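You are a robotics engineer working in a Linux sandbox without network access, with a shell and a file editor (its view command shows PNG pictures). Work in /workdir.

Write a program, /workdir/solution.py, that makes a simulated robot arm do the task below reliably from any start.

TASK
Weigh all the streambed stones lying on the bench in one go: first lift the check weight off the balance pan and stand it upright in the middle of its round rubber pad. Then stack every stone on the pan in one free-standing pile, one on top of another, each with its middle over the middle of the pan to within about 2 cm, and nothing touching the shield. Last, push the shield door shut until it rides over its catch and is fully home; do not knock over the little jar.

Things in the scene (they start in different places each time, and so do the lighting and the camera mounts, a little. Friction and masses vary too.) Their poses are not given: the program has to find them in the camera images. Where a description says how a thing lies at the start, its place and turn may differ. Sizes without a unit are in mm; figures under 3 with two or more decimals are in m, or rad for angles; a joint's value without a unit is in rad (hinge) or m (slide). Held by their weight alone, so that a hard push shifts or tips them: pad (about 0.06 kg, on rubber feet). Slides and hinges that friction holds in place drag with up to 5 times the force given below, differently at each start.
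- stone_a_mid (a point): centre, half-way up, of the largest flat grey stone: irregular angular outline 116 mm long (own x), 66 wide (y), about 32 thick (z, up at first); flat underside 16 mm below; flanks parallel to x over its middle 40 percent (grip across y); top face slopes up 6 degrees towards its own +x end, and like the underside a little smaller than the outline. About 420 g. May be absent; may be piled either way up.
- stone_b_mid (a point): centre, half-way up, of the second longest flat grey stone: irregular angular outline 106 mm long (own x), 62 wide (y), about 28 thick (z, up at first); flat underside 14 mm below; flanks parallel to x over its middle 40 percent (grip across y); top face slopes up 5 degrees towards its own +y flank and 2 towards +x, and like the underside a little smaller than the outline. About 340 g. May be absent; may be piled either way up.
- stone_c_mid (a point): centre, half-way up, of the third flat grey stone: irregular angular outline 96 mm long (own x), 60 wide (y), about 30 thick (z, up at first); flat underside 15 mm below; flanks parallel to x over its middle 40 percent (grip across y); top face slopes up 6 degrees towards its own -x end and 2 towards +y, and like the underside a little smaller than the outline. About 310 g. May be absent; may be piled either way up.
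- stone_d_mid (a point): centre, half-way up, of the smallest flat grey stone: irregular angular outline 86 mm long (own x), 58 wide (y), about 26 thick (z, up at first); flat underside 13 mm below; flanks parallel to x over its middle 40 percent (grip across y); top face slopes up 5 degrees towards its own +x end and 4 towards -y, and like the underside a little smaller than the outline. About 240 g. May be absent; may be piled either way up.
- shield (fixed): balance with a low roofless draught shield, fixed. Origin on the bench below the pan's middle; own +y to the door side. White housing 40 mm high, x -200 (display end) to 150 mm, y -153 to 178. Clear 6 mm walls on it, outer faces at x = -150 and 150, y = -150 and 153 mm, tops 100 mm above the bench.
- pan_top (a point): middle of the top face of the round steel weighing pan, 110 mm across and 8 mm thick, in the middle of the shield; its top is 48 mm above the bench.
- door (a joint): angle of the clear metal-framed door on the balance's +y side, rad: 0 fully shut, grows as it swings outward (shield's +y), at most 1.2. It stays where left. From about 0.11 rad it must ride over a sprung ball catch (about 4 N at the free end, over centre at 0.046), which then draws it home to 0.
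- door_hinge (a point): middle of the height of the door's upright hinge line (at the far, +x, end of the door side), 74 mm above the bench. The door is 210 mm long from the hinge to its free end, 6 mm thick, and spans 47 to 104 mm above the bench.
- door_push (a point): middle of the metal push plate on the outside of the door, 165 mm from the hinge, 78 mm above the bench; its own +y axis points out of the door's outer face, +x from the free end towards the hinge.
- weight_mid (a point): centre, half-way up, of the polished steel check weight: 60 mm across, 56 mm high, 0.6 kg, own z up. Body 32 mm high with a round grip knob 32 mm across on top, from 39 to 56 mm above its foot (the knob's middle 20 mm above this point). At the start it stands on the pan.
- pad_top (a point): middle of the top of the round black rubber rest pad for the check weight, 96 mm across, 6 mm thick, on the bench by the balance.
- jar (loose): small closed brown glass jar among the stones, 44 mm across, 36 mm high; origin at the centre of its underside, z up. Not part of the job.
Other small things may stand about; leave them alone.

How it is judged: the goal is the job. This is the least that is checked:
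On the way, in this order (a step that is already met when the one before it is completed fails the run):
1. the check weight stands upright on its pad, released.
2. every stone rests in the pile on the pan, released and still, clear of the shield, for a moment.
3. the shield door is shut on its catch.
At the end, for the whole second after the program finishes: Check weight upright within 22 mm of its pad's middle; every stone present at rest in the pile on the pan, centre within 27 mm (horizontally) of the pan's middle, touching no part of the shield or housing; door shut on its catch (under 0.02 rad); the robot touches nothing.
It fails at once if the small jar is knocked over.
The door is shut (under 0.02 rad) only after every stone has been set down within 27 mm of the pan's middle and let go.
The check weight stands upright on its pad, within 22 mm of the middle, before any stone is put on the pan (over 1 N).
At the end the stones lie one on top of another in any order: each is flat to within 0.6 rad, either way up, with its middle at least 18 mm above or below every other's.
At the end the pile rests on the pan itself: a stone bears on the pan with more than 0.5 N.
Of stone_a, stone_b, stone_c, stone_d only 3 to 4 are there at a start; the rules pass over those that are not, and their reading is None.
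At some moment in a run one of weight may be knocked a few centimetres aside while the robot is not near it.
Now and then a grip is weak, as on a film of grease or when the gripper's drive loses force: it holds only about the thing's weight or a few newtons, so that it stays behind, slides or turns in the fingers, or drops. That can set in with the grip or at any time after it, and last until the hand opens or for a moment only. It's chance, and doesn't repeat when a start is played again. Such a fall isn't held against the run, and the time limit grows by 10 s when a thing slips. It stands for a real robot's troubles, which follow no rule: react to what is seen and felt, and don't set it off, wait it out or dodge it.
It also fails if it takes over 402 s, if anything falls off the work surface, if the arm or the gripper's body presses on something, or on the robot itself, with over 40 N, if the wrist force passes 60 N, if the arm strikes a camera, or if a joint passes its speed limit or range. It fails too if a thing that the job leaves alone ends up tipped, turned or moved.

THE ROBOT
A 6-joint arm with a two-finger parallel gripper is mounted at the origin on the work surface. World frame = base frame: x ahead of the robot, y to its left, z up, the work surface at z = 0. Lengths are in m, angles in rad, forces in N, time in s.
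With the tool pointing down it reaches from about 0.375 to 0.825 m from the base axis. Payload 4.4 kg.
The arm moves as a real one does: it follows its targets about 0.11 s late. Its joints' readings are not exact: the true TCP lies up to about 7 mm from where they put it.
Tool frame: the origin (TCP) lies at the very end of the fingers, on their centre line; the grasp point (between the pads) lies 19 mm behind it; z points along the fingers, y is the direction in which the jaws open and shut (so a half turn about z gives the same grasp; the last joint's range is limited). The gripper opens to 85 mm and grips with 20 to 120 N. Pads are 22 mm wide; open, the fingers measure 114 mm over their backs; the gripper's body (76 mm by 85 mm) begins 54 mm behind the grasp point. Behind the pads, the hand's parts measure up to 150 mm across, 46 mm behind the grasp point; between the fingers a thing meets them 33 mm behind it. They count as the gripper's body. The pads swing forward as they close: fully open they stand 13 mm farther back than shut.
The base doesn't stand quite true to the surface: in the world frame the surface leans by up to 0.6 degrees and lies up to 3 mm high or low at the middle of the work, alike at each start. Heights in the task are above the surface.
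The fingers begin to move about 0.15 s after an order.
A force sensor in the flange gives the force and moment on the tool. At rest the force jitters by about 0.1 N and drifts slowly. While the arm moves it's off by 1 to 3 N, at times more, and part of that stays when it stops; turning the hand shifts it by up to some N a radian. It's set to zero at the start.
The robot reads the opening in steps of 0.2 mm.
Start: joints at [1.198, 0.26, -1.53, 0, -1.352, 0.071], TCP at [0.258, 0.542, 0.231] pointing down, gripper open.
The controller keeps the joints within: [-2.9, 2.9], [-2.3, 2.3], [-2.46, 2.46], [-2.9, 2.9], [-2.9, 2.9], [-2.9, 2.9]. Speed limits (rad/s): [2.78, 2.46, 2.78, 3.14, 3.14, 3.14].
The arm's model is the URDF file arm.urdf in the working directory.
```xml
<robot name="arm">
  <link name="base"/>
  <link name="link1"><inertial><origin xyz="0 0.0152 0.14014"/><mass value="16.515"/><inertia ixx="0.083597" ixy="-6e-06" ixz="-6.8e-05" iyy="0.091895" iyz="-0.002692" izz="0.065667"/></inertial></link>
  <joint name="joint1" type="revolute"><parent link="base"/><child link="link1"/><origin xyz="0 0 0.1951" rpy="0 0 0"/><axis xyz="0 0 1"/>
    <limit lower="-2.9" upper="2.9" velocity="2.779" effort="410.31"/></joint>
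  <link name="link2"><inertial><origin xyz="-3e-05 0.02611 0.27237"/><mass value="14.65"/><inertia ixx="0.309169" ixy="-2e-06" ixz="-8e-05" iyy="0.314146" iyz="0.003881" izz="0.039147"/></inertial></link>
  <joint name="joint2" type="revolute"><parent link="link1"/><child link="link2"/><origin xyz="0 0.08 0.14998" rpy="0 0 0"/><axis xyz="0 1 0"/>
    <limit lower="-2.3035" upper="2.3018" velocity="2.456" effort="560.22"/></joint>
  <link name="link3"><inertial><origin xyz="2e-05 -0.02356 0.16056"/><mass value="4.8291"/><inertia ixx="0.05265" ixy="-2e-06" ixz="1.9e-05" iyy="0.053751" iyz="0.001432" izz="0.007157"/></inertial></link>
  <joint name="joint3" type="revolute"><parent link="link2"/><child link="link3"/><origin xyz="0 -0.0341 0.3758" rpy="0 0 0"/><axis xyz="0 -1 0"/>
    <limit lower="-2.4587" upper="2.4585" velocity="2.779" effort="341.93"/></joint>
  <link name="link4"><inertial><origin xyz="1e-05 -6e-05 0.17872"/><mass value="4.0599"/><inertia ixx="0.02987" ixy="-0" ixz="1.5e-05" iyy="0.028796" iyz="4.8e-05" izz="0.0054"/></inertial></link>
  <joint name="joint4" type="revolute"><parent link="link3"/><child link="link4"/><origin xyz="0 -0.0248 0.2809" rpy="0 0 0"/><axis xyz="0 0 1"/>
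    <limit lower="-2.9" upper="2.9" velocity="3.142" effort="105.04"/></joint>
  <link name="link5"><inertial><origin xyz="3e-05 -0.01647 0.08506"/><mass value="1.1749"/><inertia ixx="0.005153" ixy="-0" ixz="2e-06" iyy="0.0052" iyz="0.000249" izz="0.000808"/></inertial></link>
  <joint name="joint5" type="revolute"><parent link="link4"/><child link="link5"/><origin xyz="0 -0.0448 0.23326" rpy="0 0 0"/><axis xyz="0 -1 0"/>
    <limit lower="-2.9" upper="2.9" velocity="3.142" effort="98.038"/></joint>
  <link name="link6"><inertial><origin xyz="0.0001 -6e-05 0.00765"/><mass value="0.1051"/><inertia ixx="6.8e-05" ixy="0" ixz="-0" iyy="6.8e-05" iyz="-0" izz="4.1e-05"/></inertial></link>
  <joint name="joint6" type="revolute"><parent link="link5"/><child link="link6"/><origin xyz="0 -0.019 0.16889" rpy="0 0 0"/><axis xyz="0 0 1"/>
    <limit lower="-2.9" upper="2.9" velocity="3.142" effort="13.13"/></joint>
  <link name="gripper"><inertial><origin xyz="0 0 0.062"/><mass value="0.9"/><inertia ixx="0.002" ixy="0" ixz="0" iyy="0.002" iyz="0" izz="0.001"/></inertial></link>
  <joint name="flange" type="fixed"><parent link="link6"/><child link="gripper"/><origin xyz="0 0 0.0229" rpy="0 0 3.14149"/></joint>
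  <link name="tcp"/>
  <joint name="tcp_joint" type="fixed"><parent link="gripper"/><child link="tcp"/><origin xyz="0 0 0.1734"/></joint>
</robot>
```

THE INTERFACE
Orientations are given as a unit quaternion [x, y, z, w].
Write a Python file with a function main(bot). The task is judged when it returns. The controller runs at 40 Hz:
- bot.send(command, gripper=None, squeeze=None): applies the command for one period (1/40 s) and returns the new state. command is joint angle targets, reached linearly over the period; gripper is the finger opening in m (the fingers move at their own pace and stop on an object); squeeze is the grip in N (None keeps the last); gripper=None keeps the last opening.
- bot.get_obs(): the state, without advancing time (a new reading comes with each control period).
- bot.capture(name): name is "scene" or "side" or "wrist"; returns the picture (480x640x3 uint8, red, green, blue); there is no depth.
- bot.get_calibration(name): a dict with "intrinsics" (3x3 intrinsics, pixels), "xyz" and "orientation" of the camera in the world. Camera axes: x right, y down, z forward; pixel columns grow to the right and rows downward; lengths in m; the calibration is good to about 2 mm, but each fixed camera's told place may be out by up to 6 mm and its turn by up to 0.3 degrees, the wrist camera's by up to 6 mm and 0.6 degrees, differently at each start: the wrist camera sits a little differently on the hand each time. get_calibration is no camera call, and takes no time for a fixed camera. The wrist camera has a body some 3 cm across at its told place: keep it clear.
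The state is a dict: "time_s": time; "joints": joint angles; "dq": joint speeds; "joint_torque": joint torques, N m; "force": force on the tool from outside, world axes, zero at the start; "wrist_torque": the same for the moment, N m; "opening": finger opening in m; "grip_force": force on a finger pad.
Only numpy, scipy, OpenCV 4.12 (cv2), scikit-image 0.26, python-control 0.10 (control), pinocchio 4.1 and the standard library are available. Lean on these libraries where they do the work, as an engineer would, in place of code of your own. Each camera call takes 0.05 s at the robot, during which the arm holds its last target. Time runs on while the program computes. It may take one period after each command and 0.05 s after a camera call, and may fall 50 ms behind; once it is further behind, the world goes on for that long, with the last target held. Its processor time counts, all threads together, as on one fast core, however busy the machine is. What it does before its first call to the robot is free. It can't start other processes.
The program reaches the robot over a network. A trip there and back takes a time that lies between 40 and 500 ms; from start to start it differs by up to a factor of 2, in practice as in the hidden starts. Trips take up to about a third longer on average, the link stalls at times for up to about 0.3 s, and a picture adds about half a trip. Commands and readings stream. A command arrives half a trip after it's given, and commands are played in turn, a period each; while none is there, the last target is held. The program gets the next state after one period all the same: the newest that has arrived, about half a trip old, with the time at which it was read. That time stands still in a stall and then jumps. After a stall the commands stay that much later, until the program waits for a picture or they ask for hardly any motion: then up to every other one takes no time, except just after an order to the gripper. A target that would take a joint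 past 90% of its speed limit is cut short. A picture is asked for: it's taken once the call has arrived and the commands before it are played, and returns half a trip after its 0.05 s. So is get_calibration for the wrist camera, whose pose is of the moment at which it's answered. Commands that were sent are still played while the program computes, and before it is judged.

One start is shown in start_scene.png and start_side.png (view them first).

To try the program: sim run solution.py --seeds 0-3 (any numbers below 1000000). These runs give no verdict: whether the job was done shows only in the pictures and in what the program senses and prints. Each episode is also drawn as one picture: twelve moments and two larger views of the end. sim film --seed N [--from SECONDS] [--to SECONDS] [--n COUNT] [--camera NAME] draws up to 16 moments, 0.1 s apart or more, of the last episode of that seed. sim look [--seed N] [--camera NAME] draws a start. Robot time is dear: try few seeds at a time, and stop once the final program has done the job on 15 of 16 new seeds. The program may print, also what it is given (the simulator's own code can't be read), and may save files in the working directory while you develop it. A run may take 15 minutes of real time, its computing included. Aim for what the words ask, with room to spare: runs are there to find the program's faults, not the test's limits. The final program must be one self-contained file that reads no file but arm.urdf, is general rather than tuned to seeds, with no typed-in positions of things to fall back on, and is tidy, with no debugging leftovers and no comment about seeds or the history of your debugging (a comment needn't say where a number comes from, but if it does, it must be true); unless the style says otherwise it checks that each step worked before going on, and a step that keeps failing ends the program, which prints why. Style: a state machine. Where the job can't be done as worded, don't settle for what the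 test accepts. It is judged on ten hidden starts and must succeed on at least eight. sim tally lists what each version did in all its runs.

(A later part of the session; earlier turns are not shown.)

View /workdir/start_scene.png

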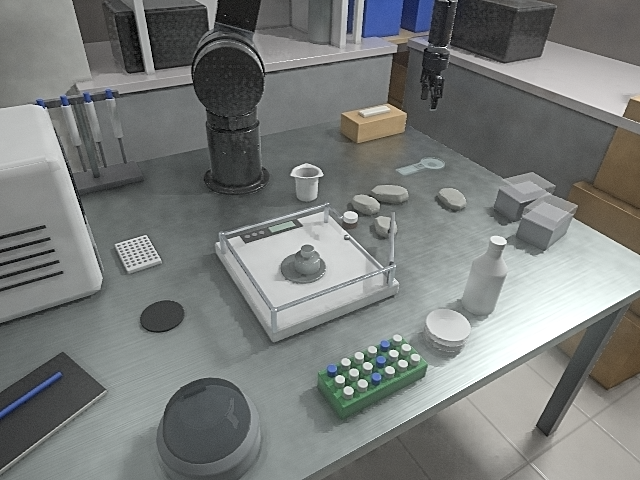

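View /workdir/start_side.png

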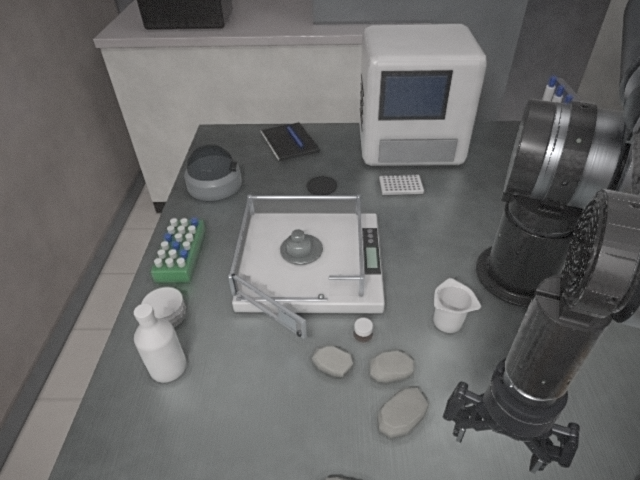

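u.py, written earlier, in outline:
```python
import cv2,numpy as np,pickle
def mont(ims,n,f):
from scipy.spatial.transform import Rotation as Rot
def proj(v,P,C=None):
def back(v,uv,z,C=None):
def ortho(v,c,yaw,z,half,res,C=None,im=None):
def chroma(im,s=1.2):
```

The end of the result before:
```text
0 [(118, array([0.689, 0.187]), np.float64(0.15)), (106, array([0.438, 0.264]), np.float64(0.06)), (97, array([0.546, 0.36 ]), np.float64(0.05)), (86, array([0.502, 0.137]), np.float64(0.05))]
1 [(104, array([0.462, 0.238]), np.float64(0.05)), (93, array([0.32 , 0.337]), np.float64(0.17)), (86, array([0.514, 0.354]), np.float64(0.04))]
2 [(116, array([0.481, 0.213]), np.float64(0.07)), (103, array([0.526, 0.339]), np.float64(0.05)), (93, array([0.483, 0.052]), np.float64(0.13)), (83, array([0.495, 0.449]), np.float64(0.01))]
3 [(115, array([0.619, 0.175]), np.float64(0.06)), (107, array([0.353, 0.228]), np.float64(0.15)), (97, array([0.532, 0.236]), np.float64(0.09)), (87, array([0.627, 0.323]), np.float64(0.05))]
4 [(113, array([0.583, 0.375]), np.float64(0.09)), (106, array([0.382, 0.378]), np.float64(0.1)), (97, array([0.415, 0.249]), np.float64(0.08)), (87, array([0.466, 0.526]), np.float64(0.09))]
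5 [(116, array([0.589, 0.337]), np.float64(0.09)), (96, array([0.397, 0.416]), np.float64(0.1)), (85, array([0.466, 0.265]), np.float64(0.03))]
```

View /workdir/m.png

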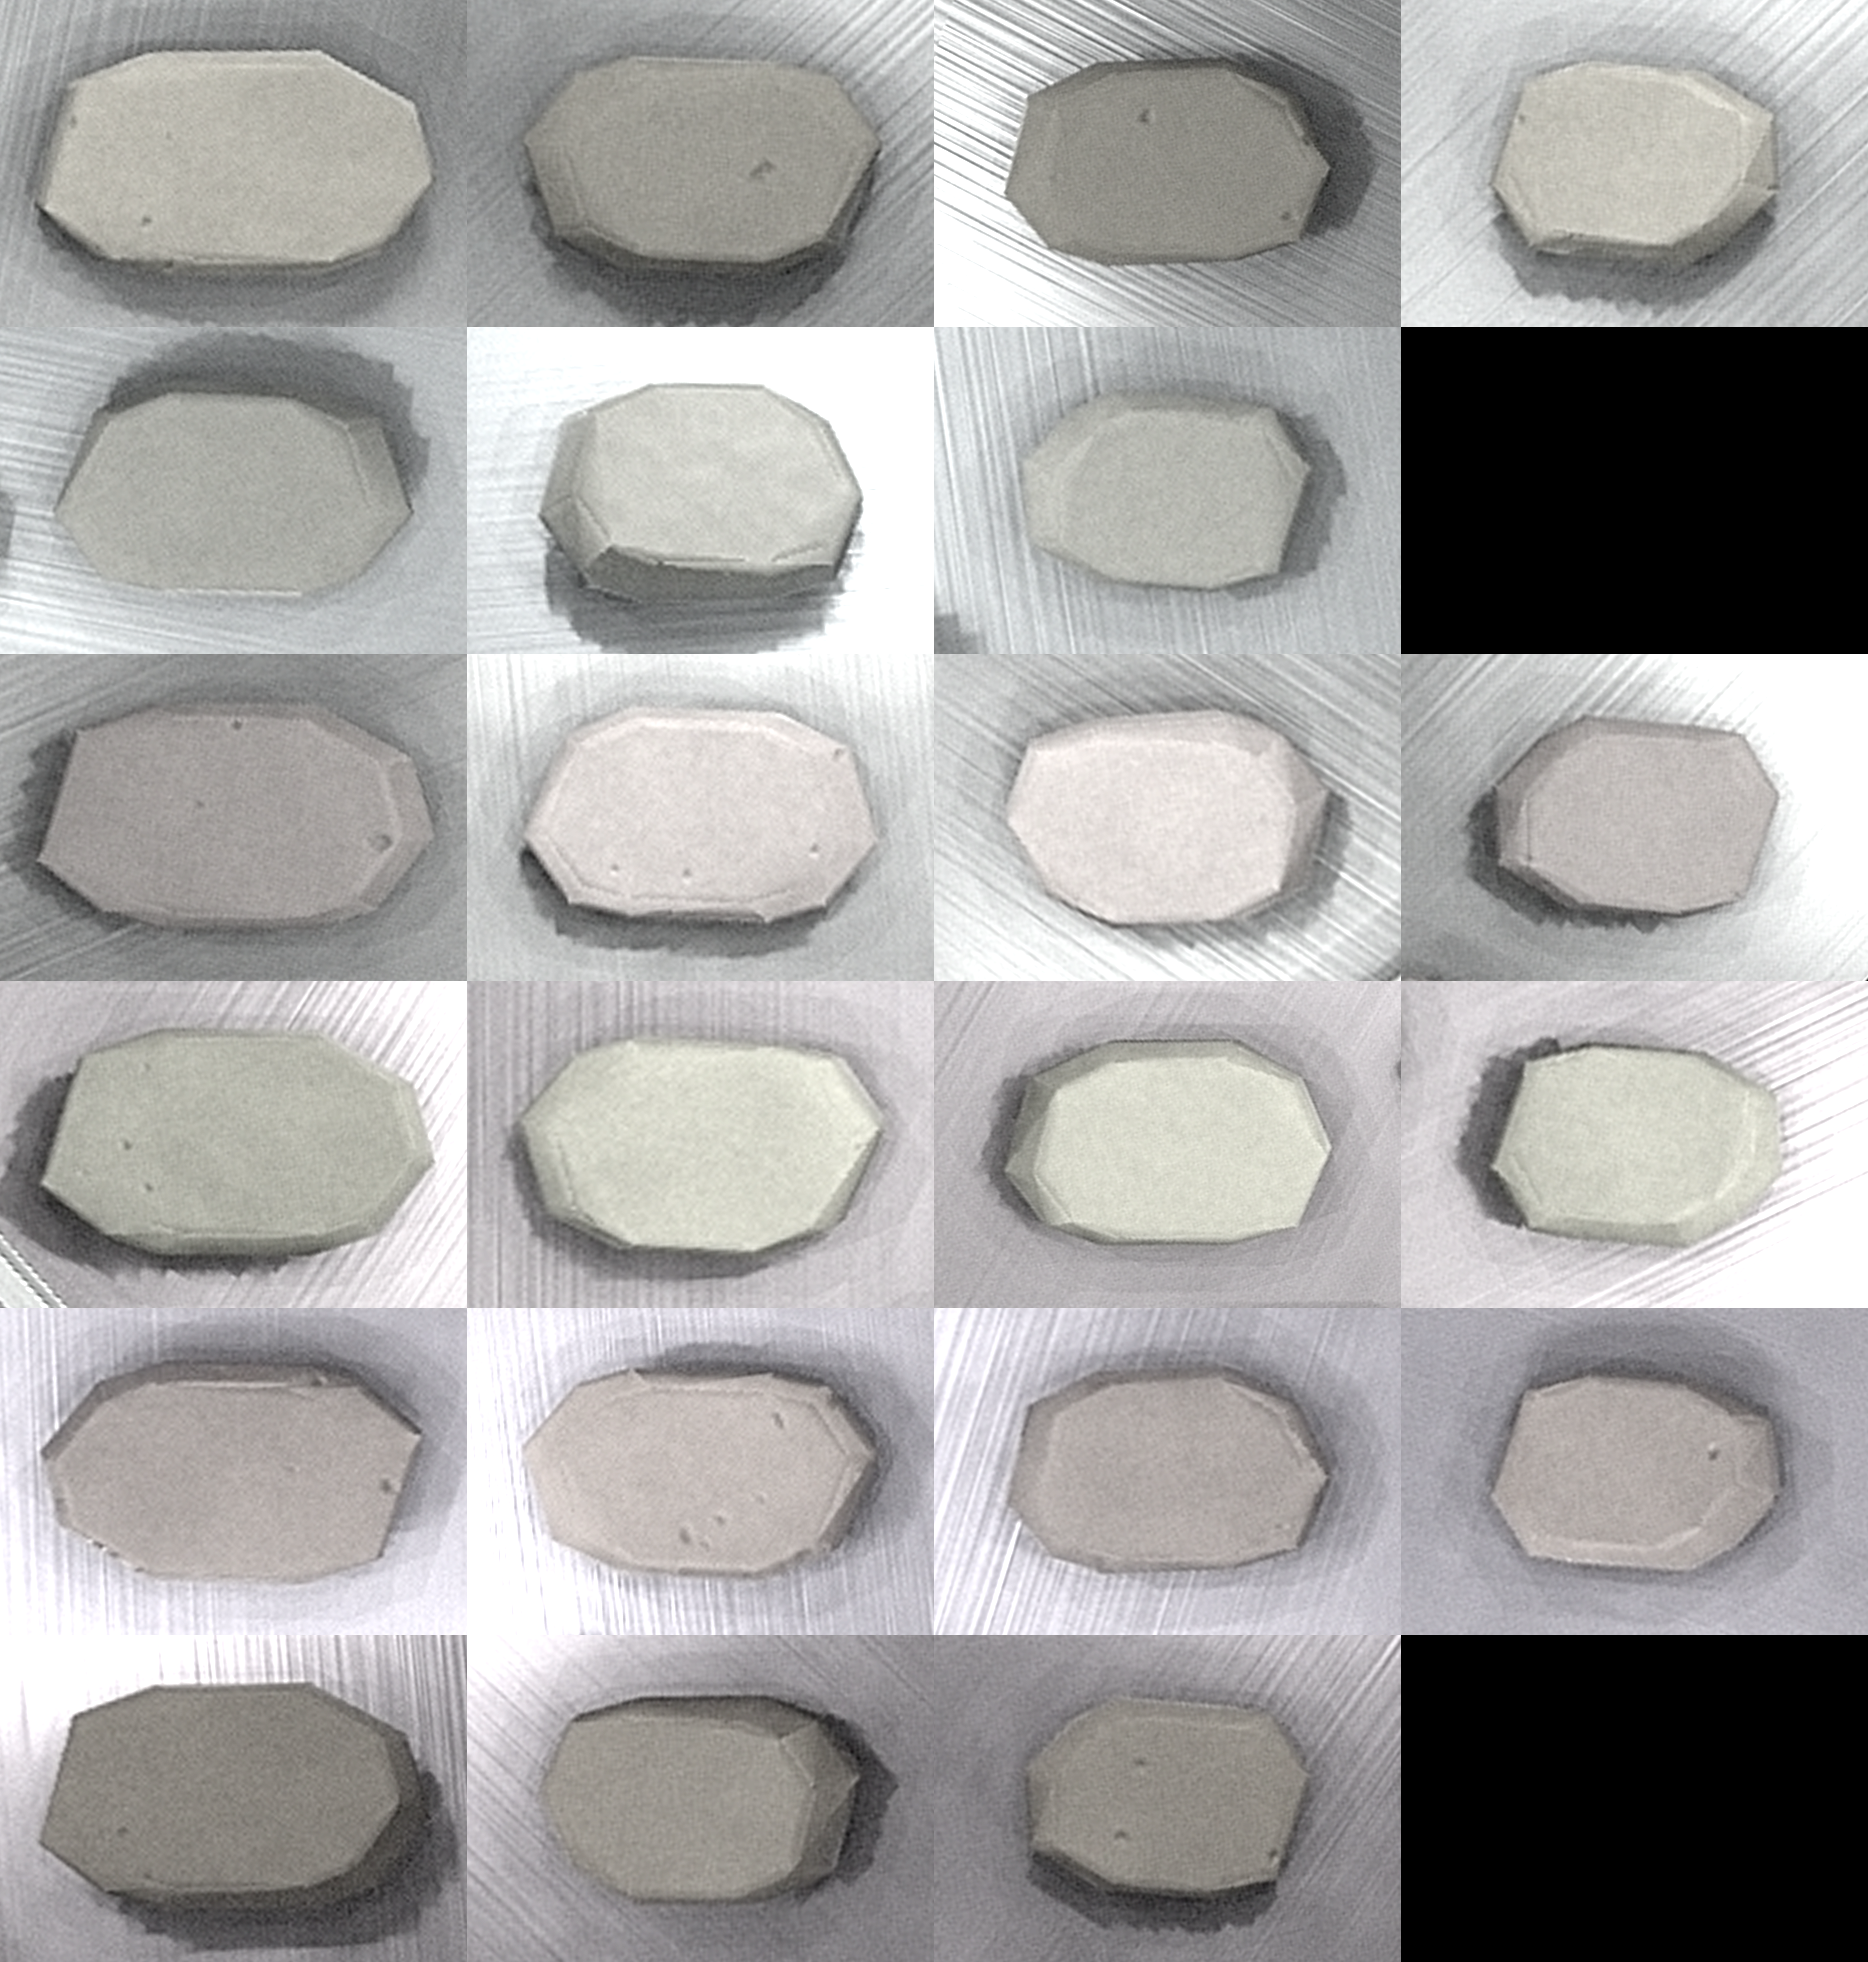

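```bash
cd /workdir; python -c "
from u import *
ims=[]
for s,i,c,yaw in [(0,9,None,0),(5,10,None,0),(3,10,None,0),(0,11,None,0)]:
    ims.append(cv2.resize(np.clip(D[s][i]['im']*1.3,0,255).astype(np.uint8),None,fx=1.6,fy=1.6,interpolation=cv2.INTER_CUBIC))
mont(ims,2,'m.png')
mont([cv2.resize(D[s][15]['im'][130+o:310+o,210:450],None,fx=4,fy=4,interpolation=cv2.INTER_CUBIC) for s,o in ((0,0),(4,60))]+[cv2.resize(D[s][0]['im'][180:360,150+o:390+o],None,fx=4,fy=4,interpolation=cv2.INTER_CUBIC) for s,o in ((0,0),(4,60))],2,'m2.png')
"
```

View /workdir/m.png

View /workdir/m2.png

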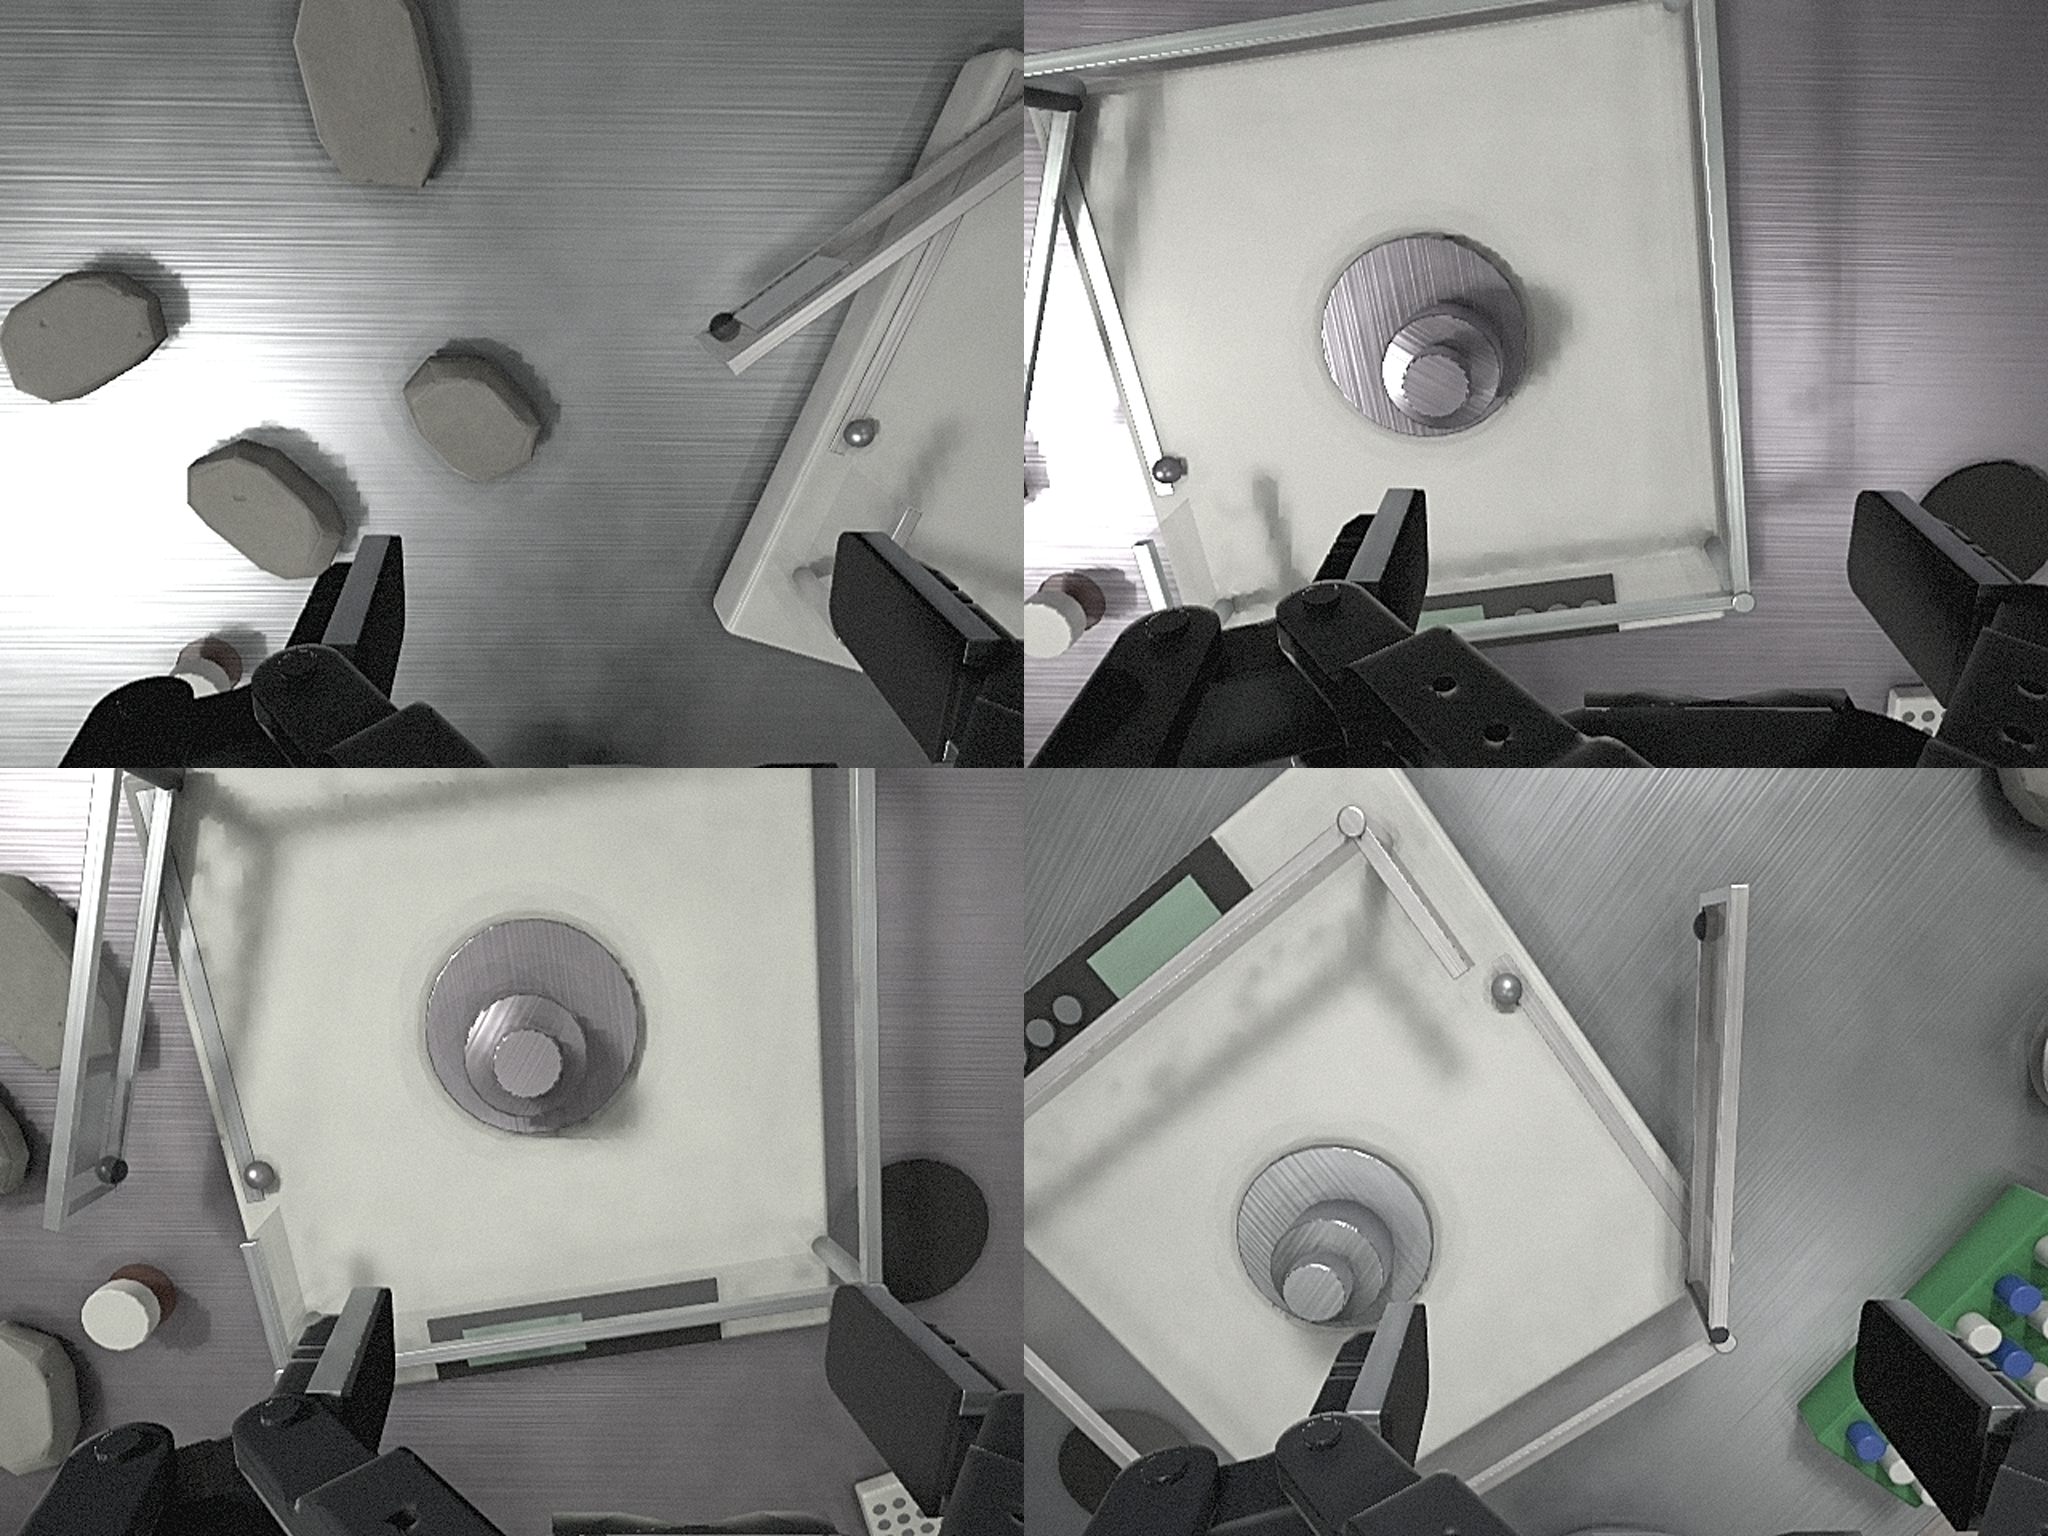

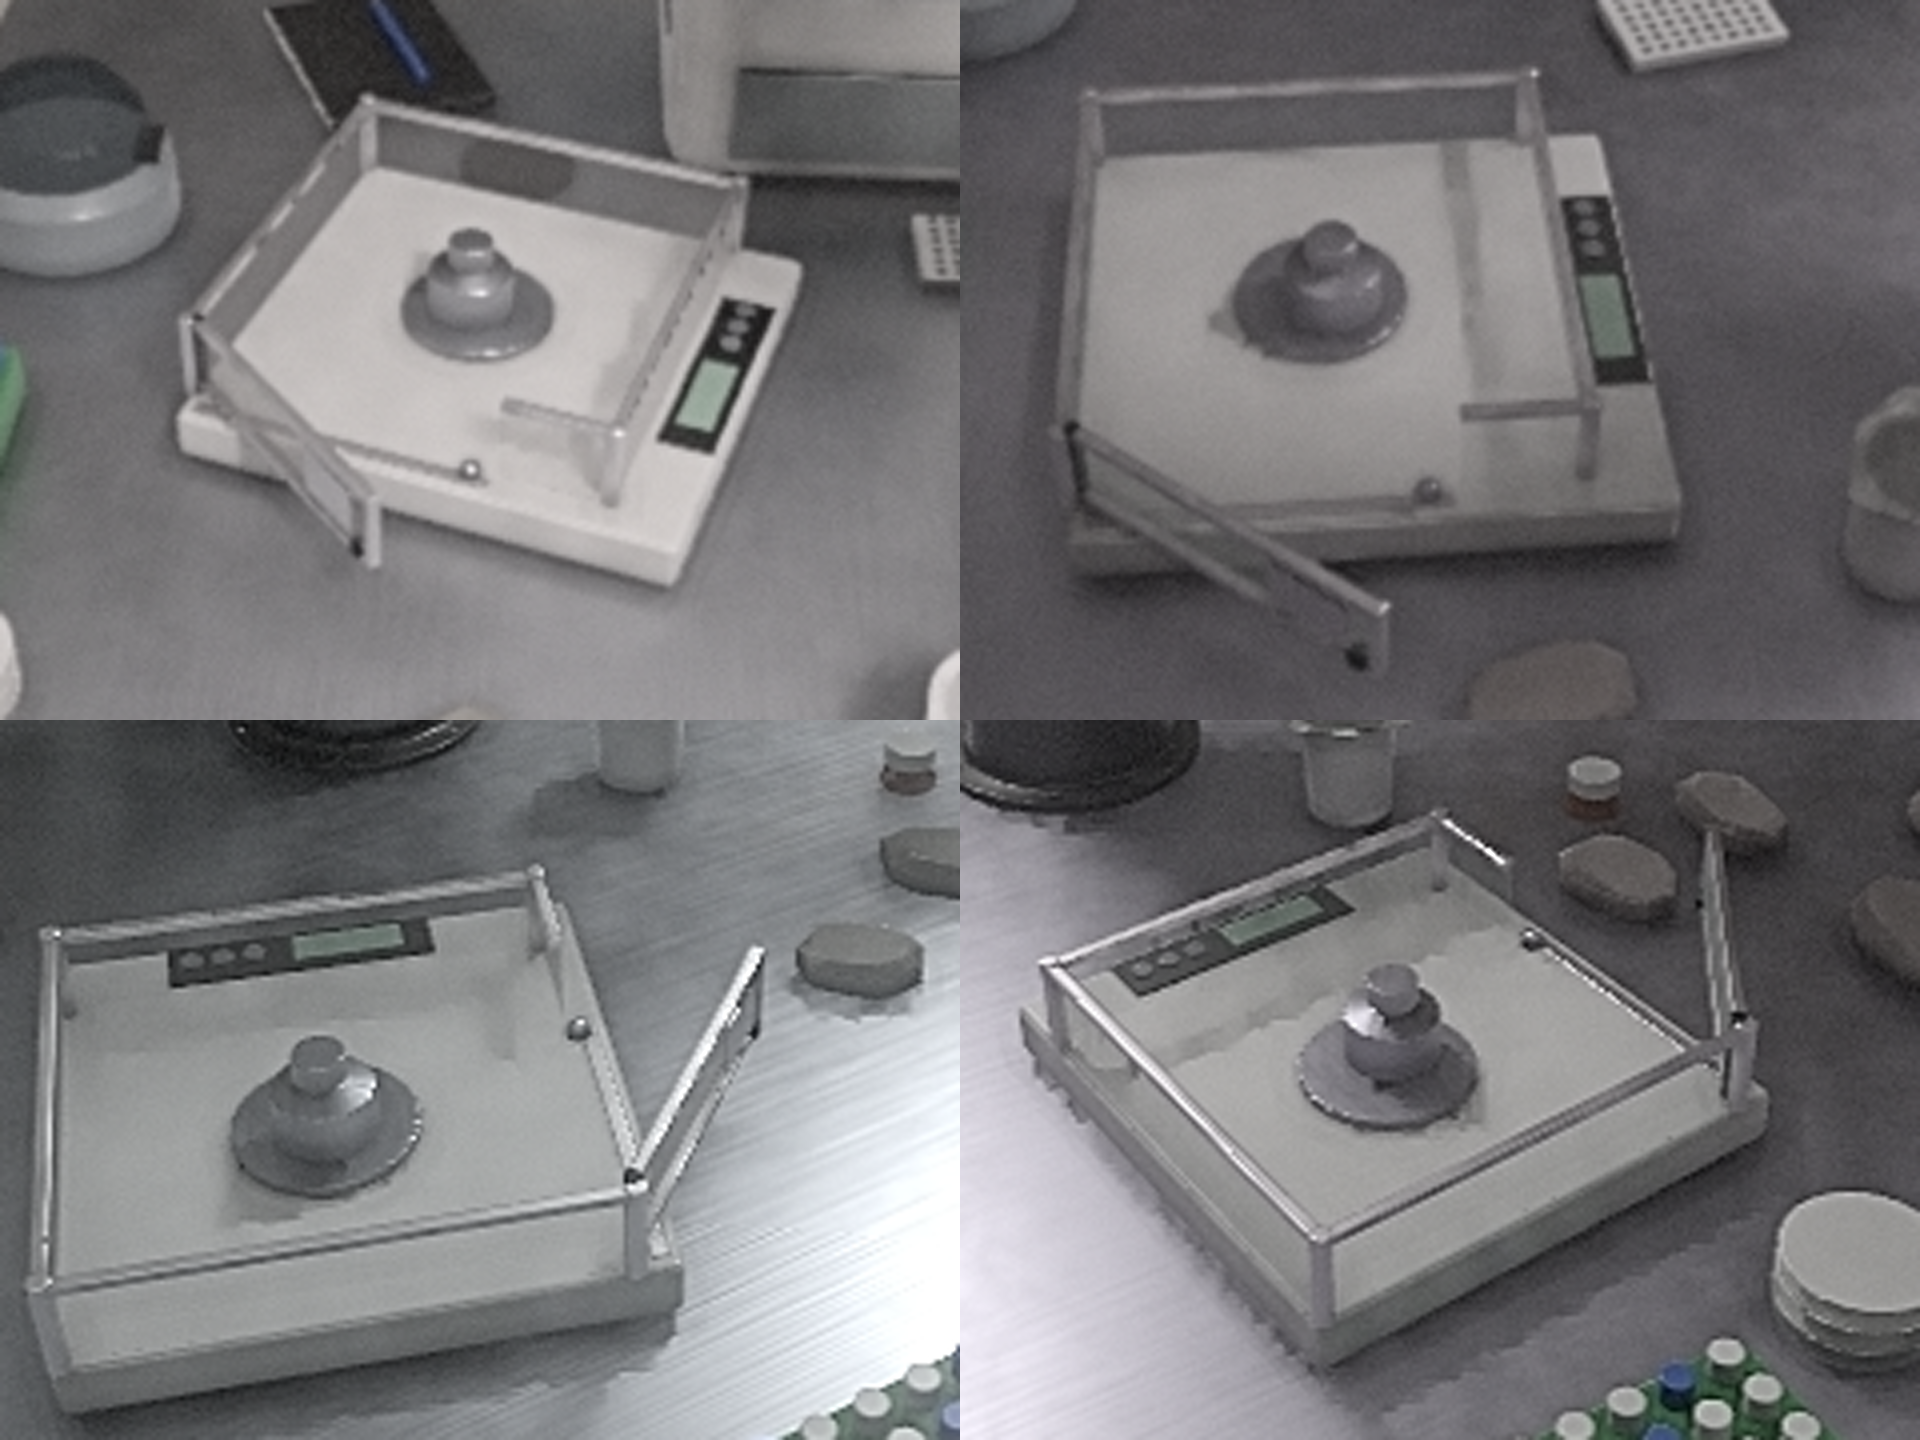

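```bash
cd /workdir; mkdir -p src; cat > src/a_base.py <<'E'
import cv2
import numpy as np
import pinocchio as pin
from scipy.optimize import least_squares, minimize
from scipy.spatial.transform import Rotation

cv2.setNumThreads(1)

DT = 1 / 40
MM = 1e-3
UP = np.array([0.0, 0.0, 1.0])


class StepFailed(Exception):
    """A step did not have the effect it should have had."""


# ---------------------------------------------------------------- geometry

def wrap(angle):
    return (angle + np.pi) % (2 * np.pi) - np.pi


def heading(angle):
    return np.array([np.cos(angle), np.sin(angle), 0.0])


def bearing(vector):
    return np.arctan2(vector[1], vector[0])


def rot_z(angle):
    c, s = np.cos(angle), np.sin(angle)
    return np.array([[c, -s, 0], [s, c, 0], [0, 0, 1.0]])


def rot_tilt(tilt):
    """Rotation given by the x and y parts of a rotation vector."""
    return pin.exp3(np.array([tilt[0], tilt[1], 0.0]))


def tilt_of(normal):
    """The tilt that turns the vertical into this direction."""
    axis = np.cross(UP, normal)
    size = np.linalg.norm(axis)
    return axis[:2] * np.arctan2(size, normal[2]) / max(size, 1e-12)


def transform(rotation, position):
    matrix = np.eye(4)
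    matrix[:3, :3], matrix[:3, 3] = rotation, position
    return matrix


def pose(position, yaw, tilt=(0.0, 0.0)):
    """A pose is the vector (x, y, z, yaw, tilt about x, tilt about y)."""
    return np.r_[position, yaw, tilt]


def turn_of(p):
    return rot_tilt(p[4:]) @ rot_z(p[3])


def place(p, points):
    """Carry points from a thing's own frame into the world."""
    return np.asarray(points) @ turn_of(p).T + p[:3]


def own_frame(p, points):
    return (np.asarray(points) - p[:3]) @ turn_of(p)


def at_height(p, z):
    return np.r_[p[:2], z, p[3:]]


def ring(radius, z, count=48):
    angles = np.arange(count) * 2 * np.pi / count
    return np.c_[radius * np.cos(angles), radius * np.sin(angles), np.full(count, z)]


def grid(xs, ys):
    return np.stack(np.meshgrid(xs, ys), -1)


# ---------------------------------------------------------------- pictures

class Shot:
    """A picture and the camera that took it."""

    def __init__(self, image, intrinsics, camera, joints=None):
        self.image, self.camera, self.joints = image, camera, joints
        self.focal, self.centre = intrinsics[0, 0], intrinsics[:2, 2]
        self.rows = image.shape[0] if joints is None else 290  # the fingers fill the rest
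        grey = cv2.cvtColor(image, cv2.COLOR_RGB2GRAY).astype(np.float32)
        self.light = np.log(cv2.GaussianBlur(grey, (0, 0), 0.8) + 8)
        self.slope = np.dstack([cv2.Scharr(self.light, -1, 1, 0), cv2.Scharr(self.light, -1, 0, 1)]) / 32
        colour = np.log(cv2.GaussianBlur(image.astype(np.float32), (0, 0), 1.2) + 2)
        red, green, blue = cv2.split(colour)
        self.tint = np.dstack([(red - blue) / 2 ** 0.5, (red + blue - 2 * green) / 6 ** 0.5])

    def project(self, points):
        local = (points - self.camera[:3, 3]) @ self.camera[:3, :3]
        return local[..., :2] / np.maximum(local[..., 2:], 0.01) * self.focal + self.centre

    def onto_plane(self, pixels, z):
        flat = (np.asarray(pixels, float) - self.centre) / self.focal
        rays = np.concatenate([flat, np.ones_like(flat[..., :1])], -1) @ self.camera[:3, :3].T
        return self.camera[:3, 3] + rays * (z - self.camera[2, 3]) / rays[..., 2:]

    def shows(self, pixels, margin=3):
        limit = np.array([self.image.shape[1], self.rows]) - 1 - margin
        return np.all((pixels >= margin) & (pixels <= limit), -1)

    def sample(self, layer, pixels):
        table = pixels.reshape(-1, pixels.shape[-2], 2).astype(np.float32)
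        values = cv2.remap(layer, table, None, cv2.INTER_LINEAR, borderMode=cv2.BORDER_REPLICATE)
        return values.reshape(pixels.shape[:-1] + layer.shape[2:])

    def plan(self, layer, xy, z):
        """A layer of the picture resampled at points of a level plane."""
        return self.sample(layer, self.project(np.concatenate([xy, np.full_like(xy[..., :1], z)], -1)))
E
cat > src/c_coarse.py <<'E'
PAD_RADIUS, PAD_TOP = 48 * MM, 6 * MM
PAN_RADIUS, PAN_TOP = 55 * MM, 48 * MM
HOUSING, HOUSING_TOP = (-200 * MM, 150 * MM, -153 * MM, 178 * MM), 40 * MM
PANEL = (-196 * MM, -160 * MM, -90 * MM, 90 * MM)
DISPLAY = (-190 * MM, -166 * MM, 0 * MM, 70 * MM)
REACH = (0.3, 0.85)

def in_box(points, box, margin=0.0):
    x, y = points[..., 0], points[..., 1]
    return (x > box[0] - margin) & (x < box[1] + margin) & (y > box[2] - margin) & (y < box[3] + margin)


def spot_balance(shots):
    """Rough pose of the balance: match its top, as seen from above, at every turn."""
    step, half = 5 * MM, 42
    world = grid(np.arange(0.0, 1.1, step), np.arange(-0.8, 0.8, step))
    offsets = grid(*[np.arange(-half, half + 1) * step] * 2)
    maps = [(s.plan(s.light, world, HOUSING_TOP), -s.plan(s.tint, world, HOUSING_TOP)[..., 1]) for s in shots]
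    best = (-np.inf, None)
    for yaw in np.arange(-np.pi / 2, np.pi / 2, 0.06):
        own = offsets @ rot_z(yaw)[:2, :2]
        radius = np.linalg.norm(own, axis=-1)
        display, panel, pan = in_box(own, DISPLAY), in_box(own, PANEL), radius < PAN_RADIUS
        around_panel = in_box(own, PANEL, 0.03) & in_box(own, HOUSING) & ~panel
        contrasts = [(0, (radius < 0.11) & (radius > 0.07), pan, 0.5), (0, around_panel, panel & ~display, 0.8),
                     (1, display, around_panel, 0.1)]
        score = 0
        for layer, more, less, full in contrasts:
            kernel = (more / more.sum() - less / less.sum()).astype(np.float32)
            for layers in maps:
                score = score + np.minimum(cv2.filter2D(layers[layer], -1, kernel) / full, 1)
        index = np.unravel_index(score.argmax(), score.shape)
        if score[index] > best[0]:
            best = (score[index], pose(np.r_[world[index], 0], yaw))
    print('balance', best)
    return best[1]


def spot_pad(shot, balance):
    """Rough place of the pad: a disc of its size that is darker than the bench all round."""
    step, half = 3 * MM, 21
    world = grid(np.arange(0.1, 0.95, step), np.arange(-0.85, 0.85, step))
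    light = shot.plan(shot.light, world, PAD_TOP)
    offsets = grid(*[np.arange(-half, half + 1) * step] * 2)
    radius, angle = np.linalg.norm(offsets, axis=-1), np.arctan2(offsets[..., 1], offsets[..., 0])
    contrasts = []
    for middle in np.arange(10) * np.pi / 5:
        sector = np.abs(wrap(angle - middle)) < np.pi / 10
        outside = sector & (np.abs(radius - PAD_RADIUS - 8 * MM) < 5 * MM)
        inside = sector & (np.abs(radius - PAD_RADIUS + 8 * MM) < 5 * MM)
        contrasts.append(cv2.filter2D(light, -1, (outside / outside.sum() - inside / inside.sum()).astype(np.float32)))
    score = np.sort(contrasts, 0)[:3].mean(0)
    reach = np.linalg.norm(world, axis=-1)
    on_balance = in_box((world - balance[:2]) @ rot_z(balance[3])[:2, :2], HOUSING, 0.02)
    score[(reach < REACH[0]) | (reach > REACH[1]) | on_balance] = -1
    index = np.unravel_index(score.argmax(), score.shape)
    s2=score.copy();s2[np.linalg.norm(world-world[index],axis=-1)<.05]=-1
    print('pad', score[index], s2.max())
    return np.r_[world[index], 0]
E
cat > t2.py <<'E'
from u import *
import time
exec(open('src/a_base.py').read());exec(open('src/c_coarse.py').read())
ims=[]
for s in range(6):
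    S=[Shot(v['im'],v['K'],v['C']) for v in D[s][:2]];t=time.time()
    b=spot_balance(S);t1=time.time();print(spot_pad(S[0],b),t1-t,time.time()-t1)
    ims.append(ortho(D[s][1],b,b[3],.04,.25,.001))
mont(ims,3,'m.png')
E
python t2.py
```

View /workdir/m.png

```text
balance (np.float32(3.9854727), array([ 0.505 , -0.24  ,  0.    , -0.3108,  0.    ,  0.    ]))
pad 0.5420082 0.1533584
[ 0.484 -0.493  0.   ] 0.9313981533050537 0.11767768859863281
balance (np.float32(3.6702747), array([ 0.49  , -0.25  ,  0.    , -0.0708,  0.    ,  0.    ]))
pad 0.9336315 0.14045143
[ 0.469 -0.478  0.   ] 0.9375367164611816 0.09981179237365723
balance (np.float32(4.3393774), array([ 0.515 , -0.23  ,  0.    , -0.3708,  0.    ,  0.    ]))
pad 0.8124054 0.14153187
[ 0.475 -0.469  0.   ] 0.9604291915893555 0.10283231735229492
balance (np.float32(4.1061187), array([ 0.6   , -0.095 ,  0.    ,  0.1692,  0.    ,  0.    ]))
pad 0.46359086 0.07664221
[ 0.481 -0.334  0.   ] 0.9807159900665283 0.10358238220214844
balance (np.float32(3.7027953), array([ 0.545 , -0.02  ,  0.    ,  0.1092,  0.    ,  0.    ]))
pad 0.8484724 0.10219761
[ 0.472 -0.478  0.   ] 0.9950735569000244 0.10372257232666016
balance (np.float32(4.26778), array([ 0.55  , -0.02  ,  0.    ,  0.1692,  0.    ,  0.    ]))
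pad 0.60241026 0.10596027
[ 0.427 -0.373  0.   ] 0.9858670234680176 0.10341262817382812
```

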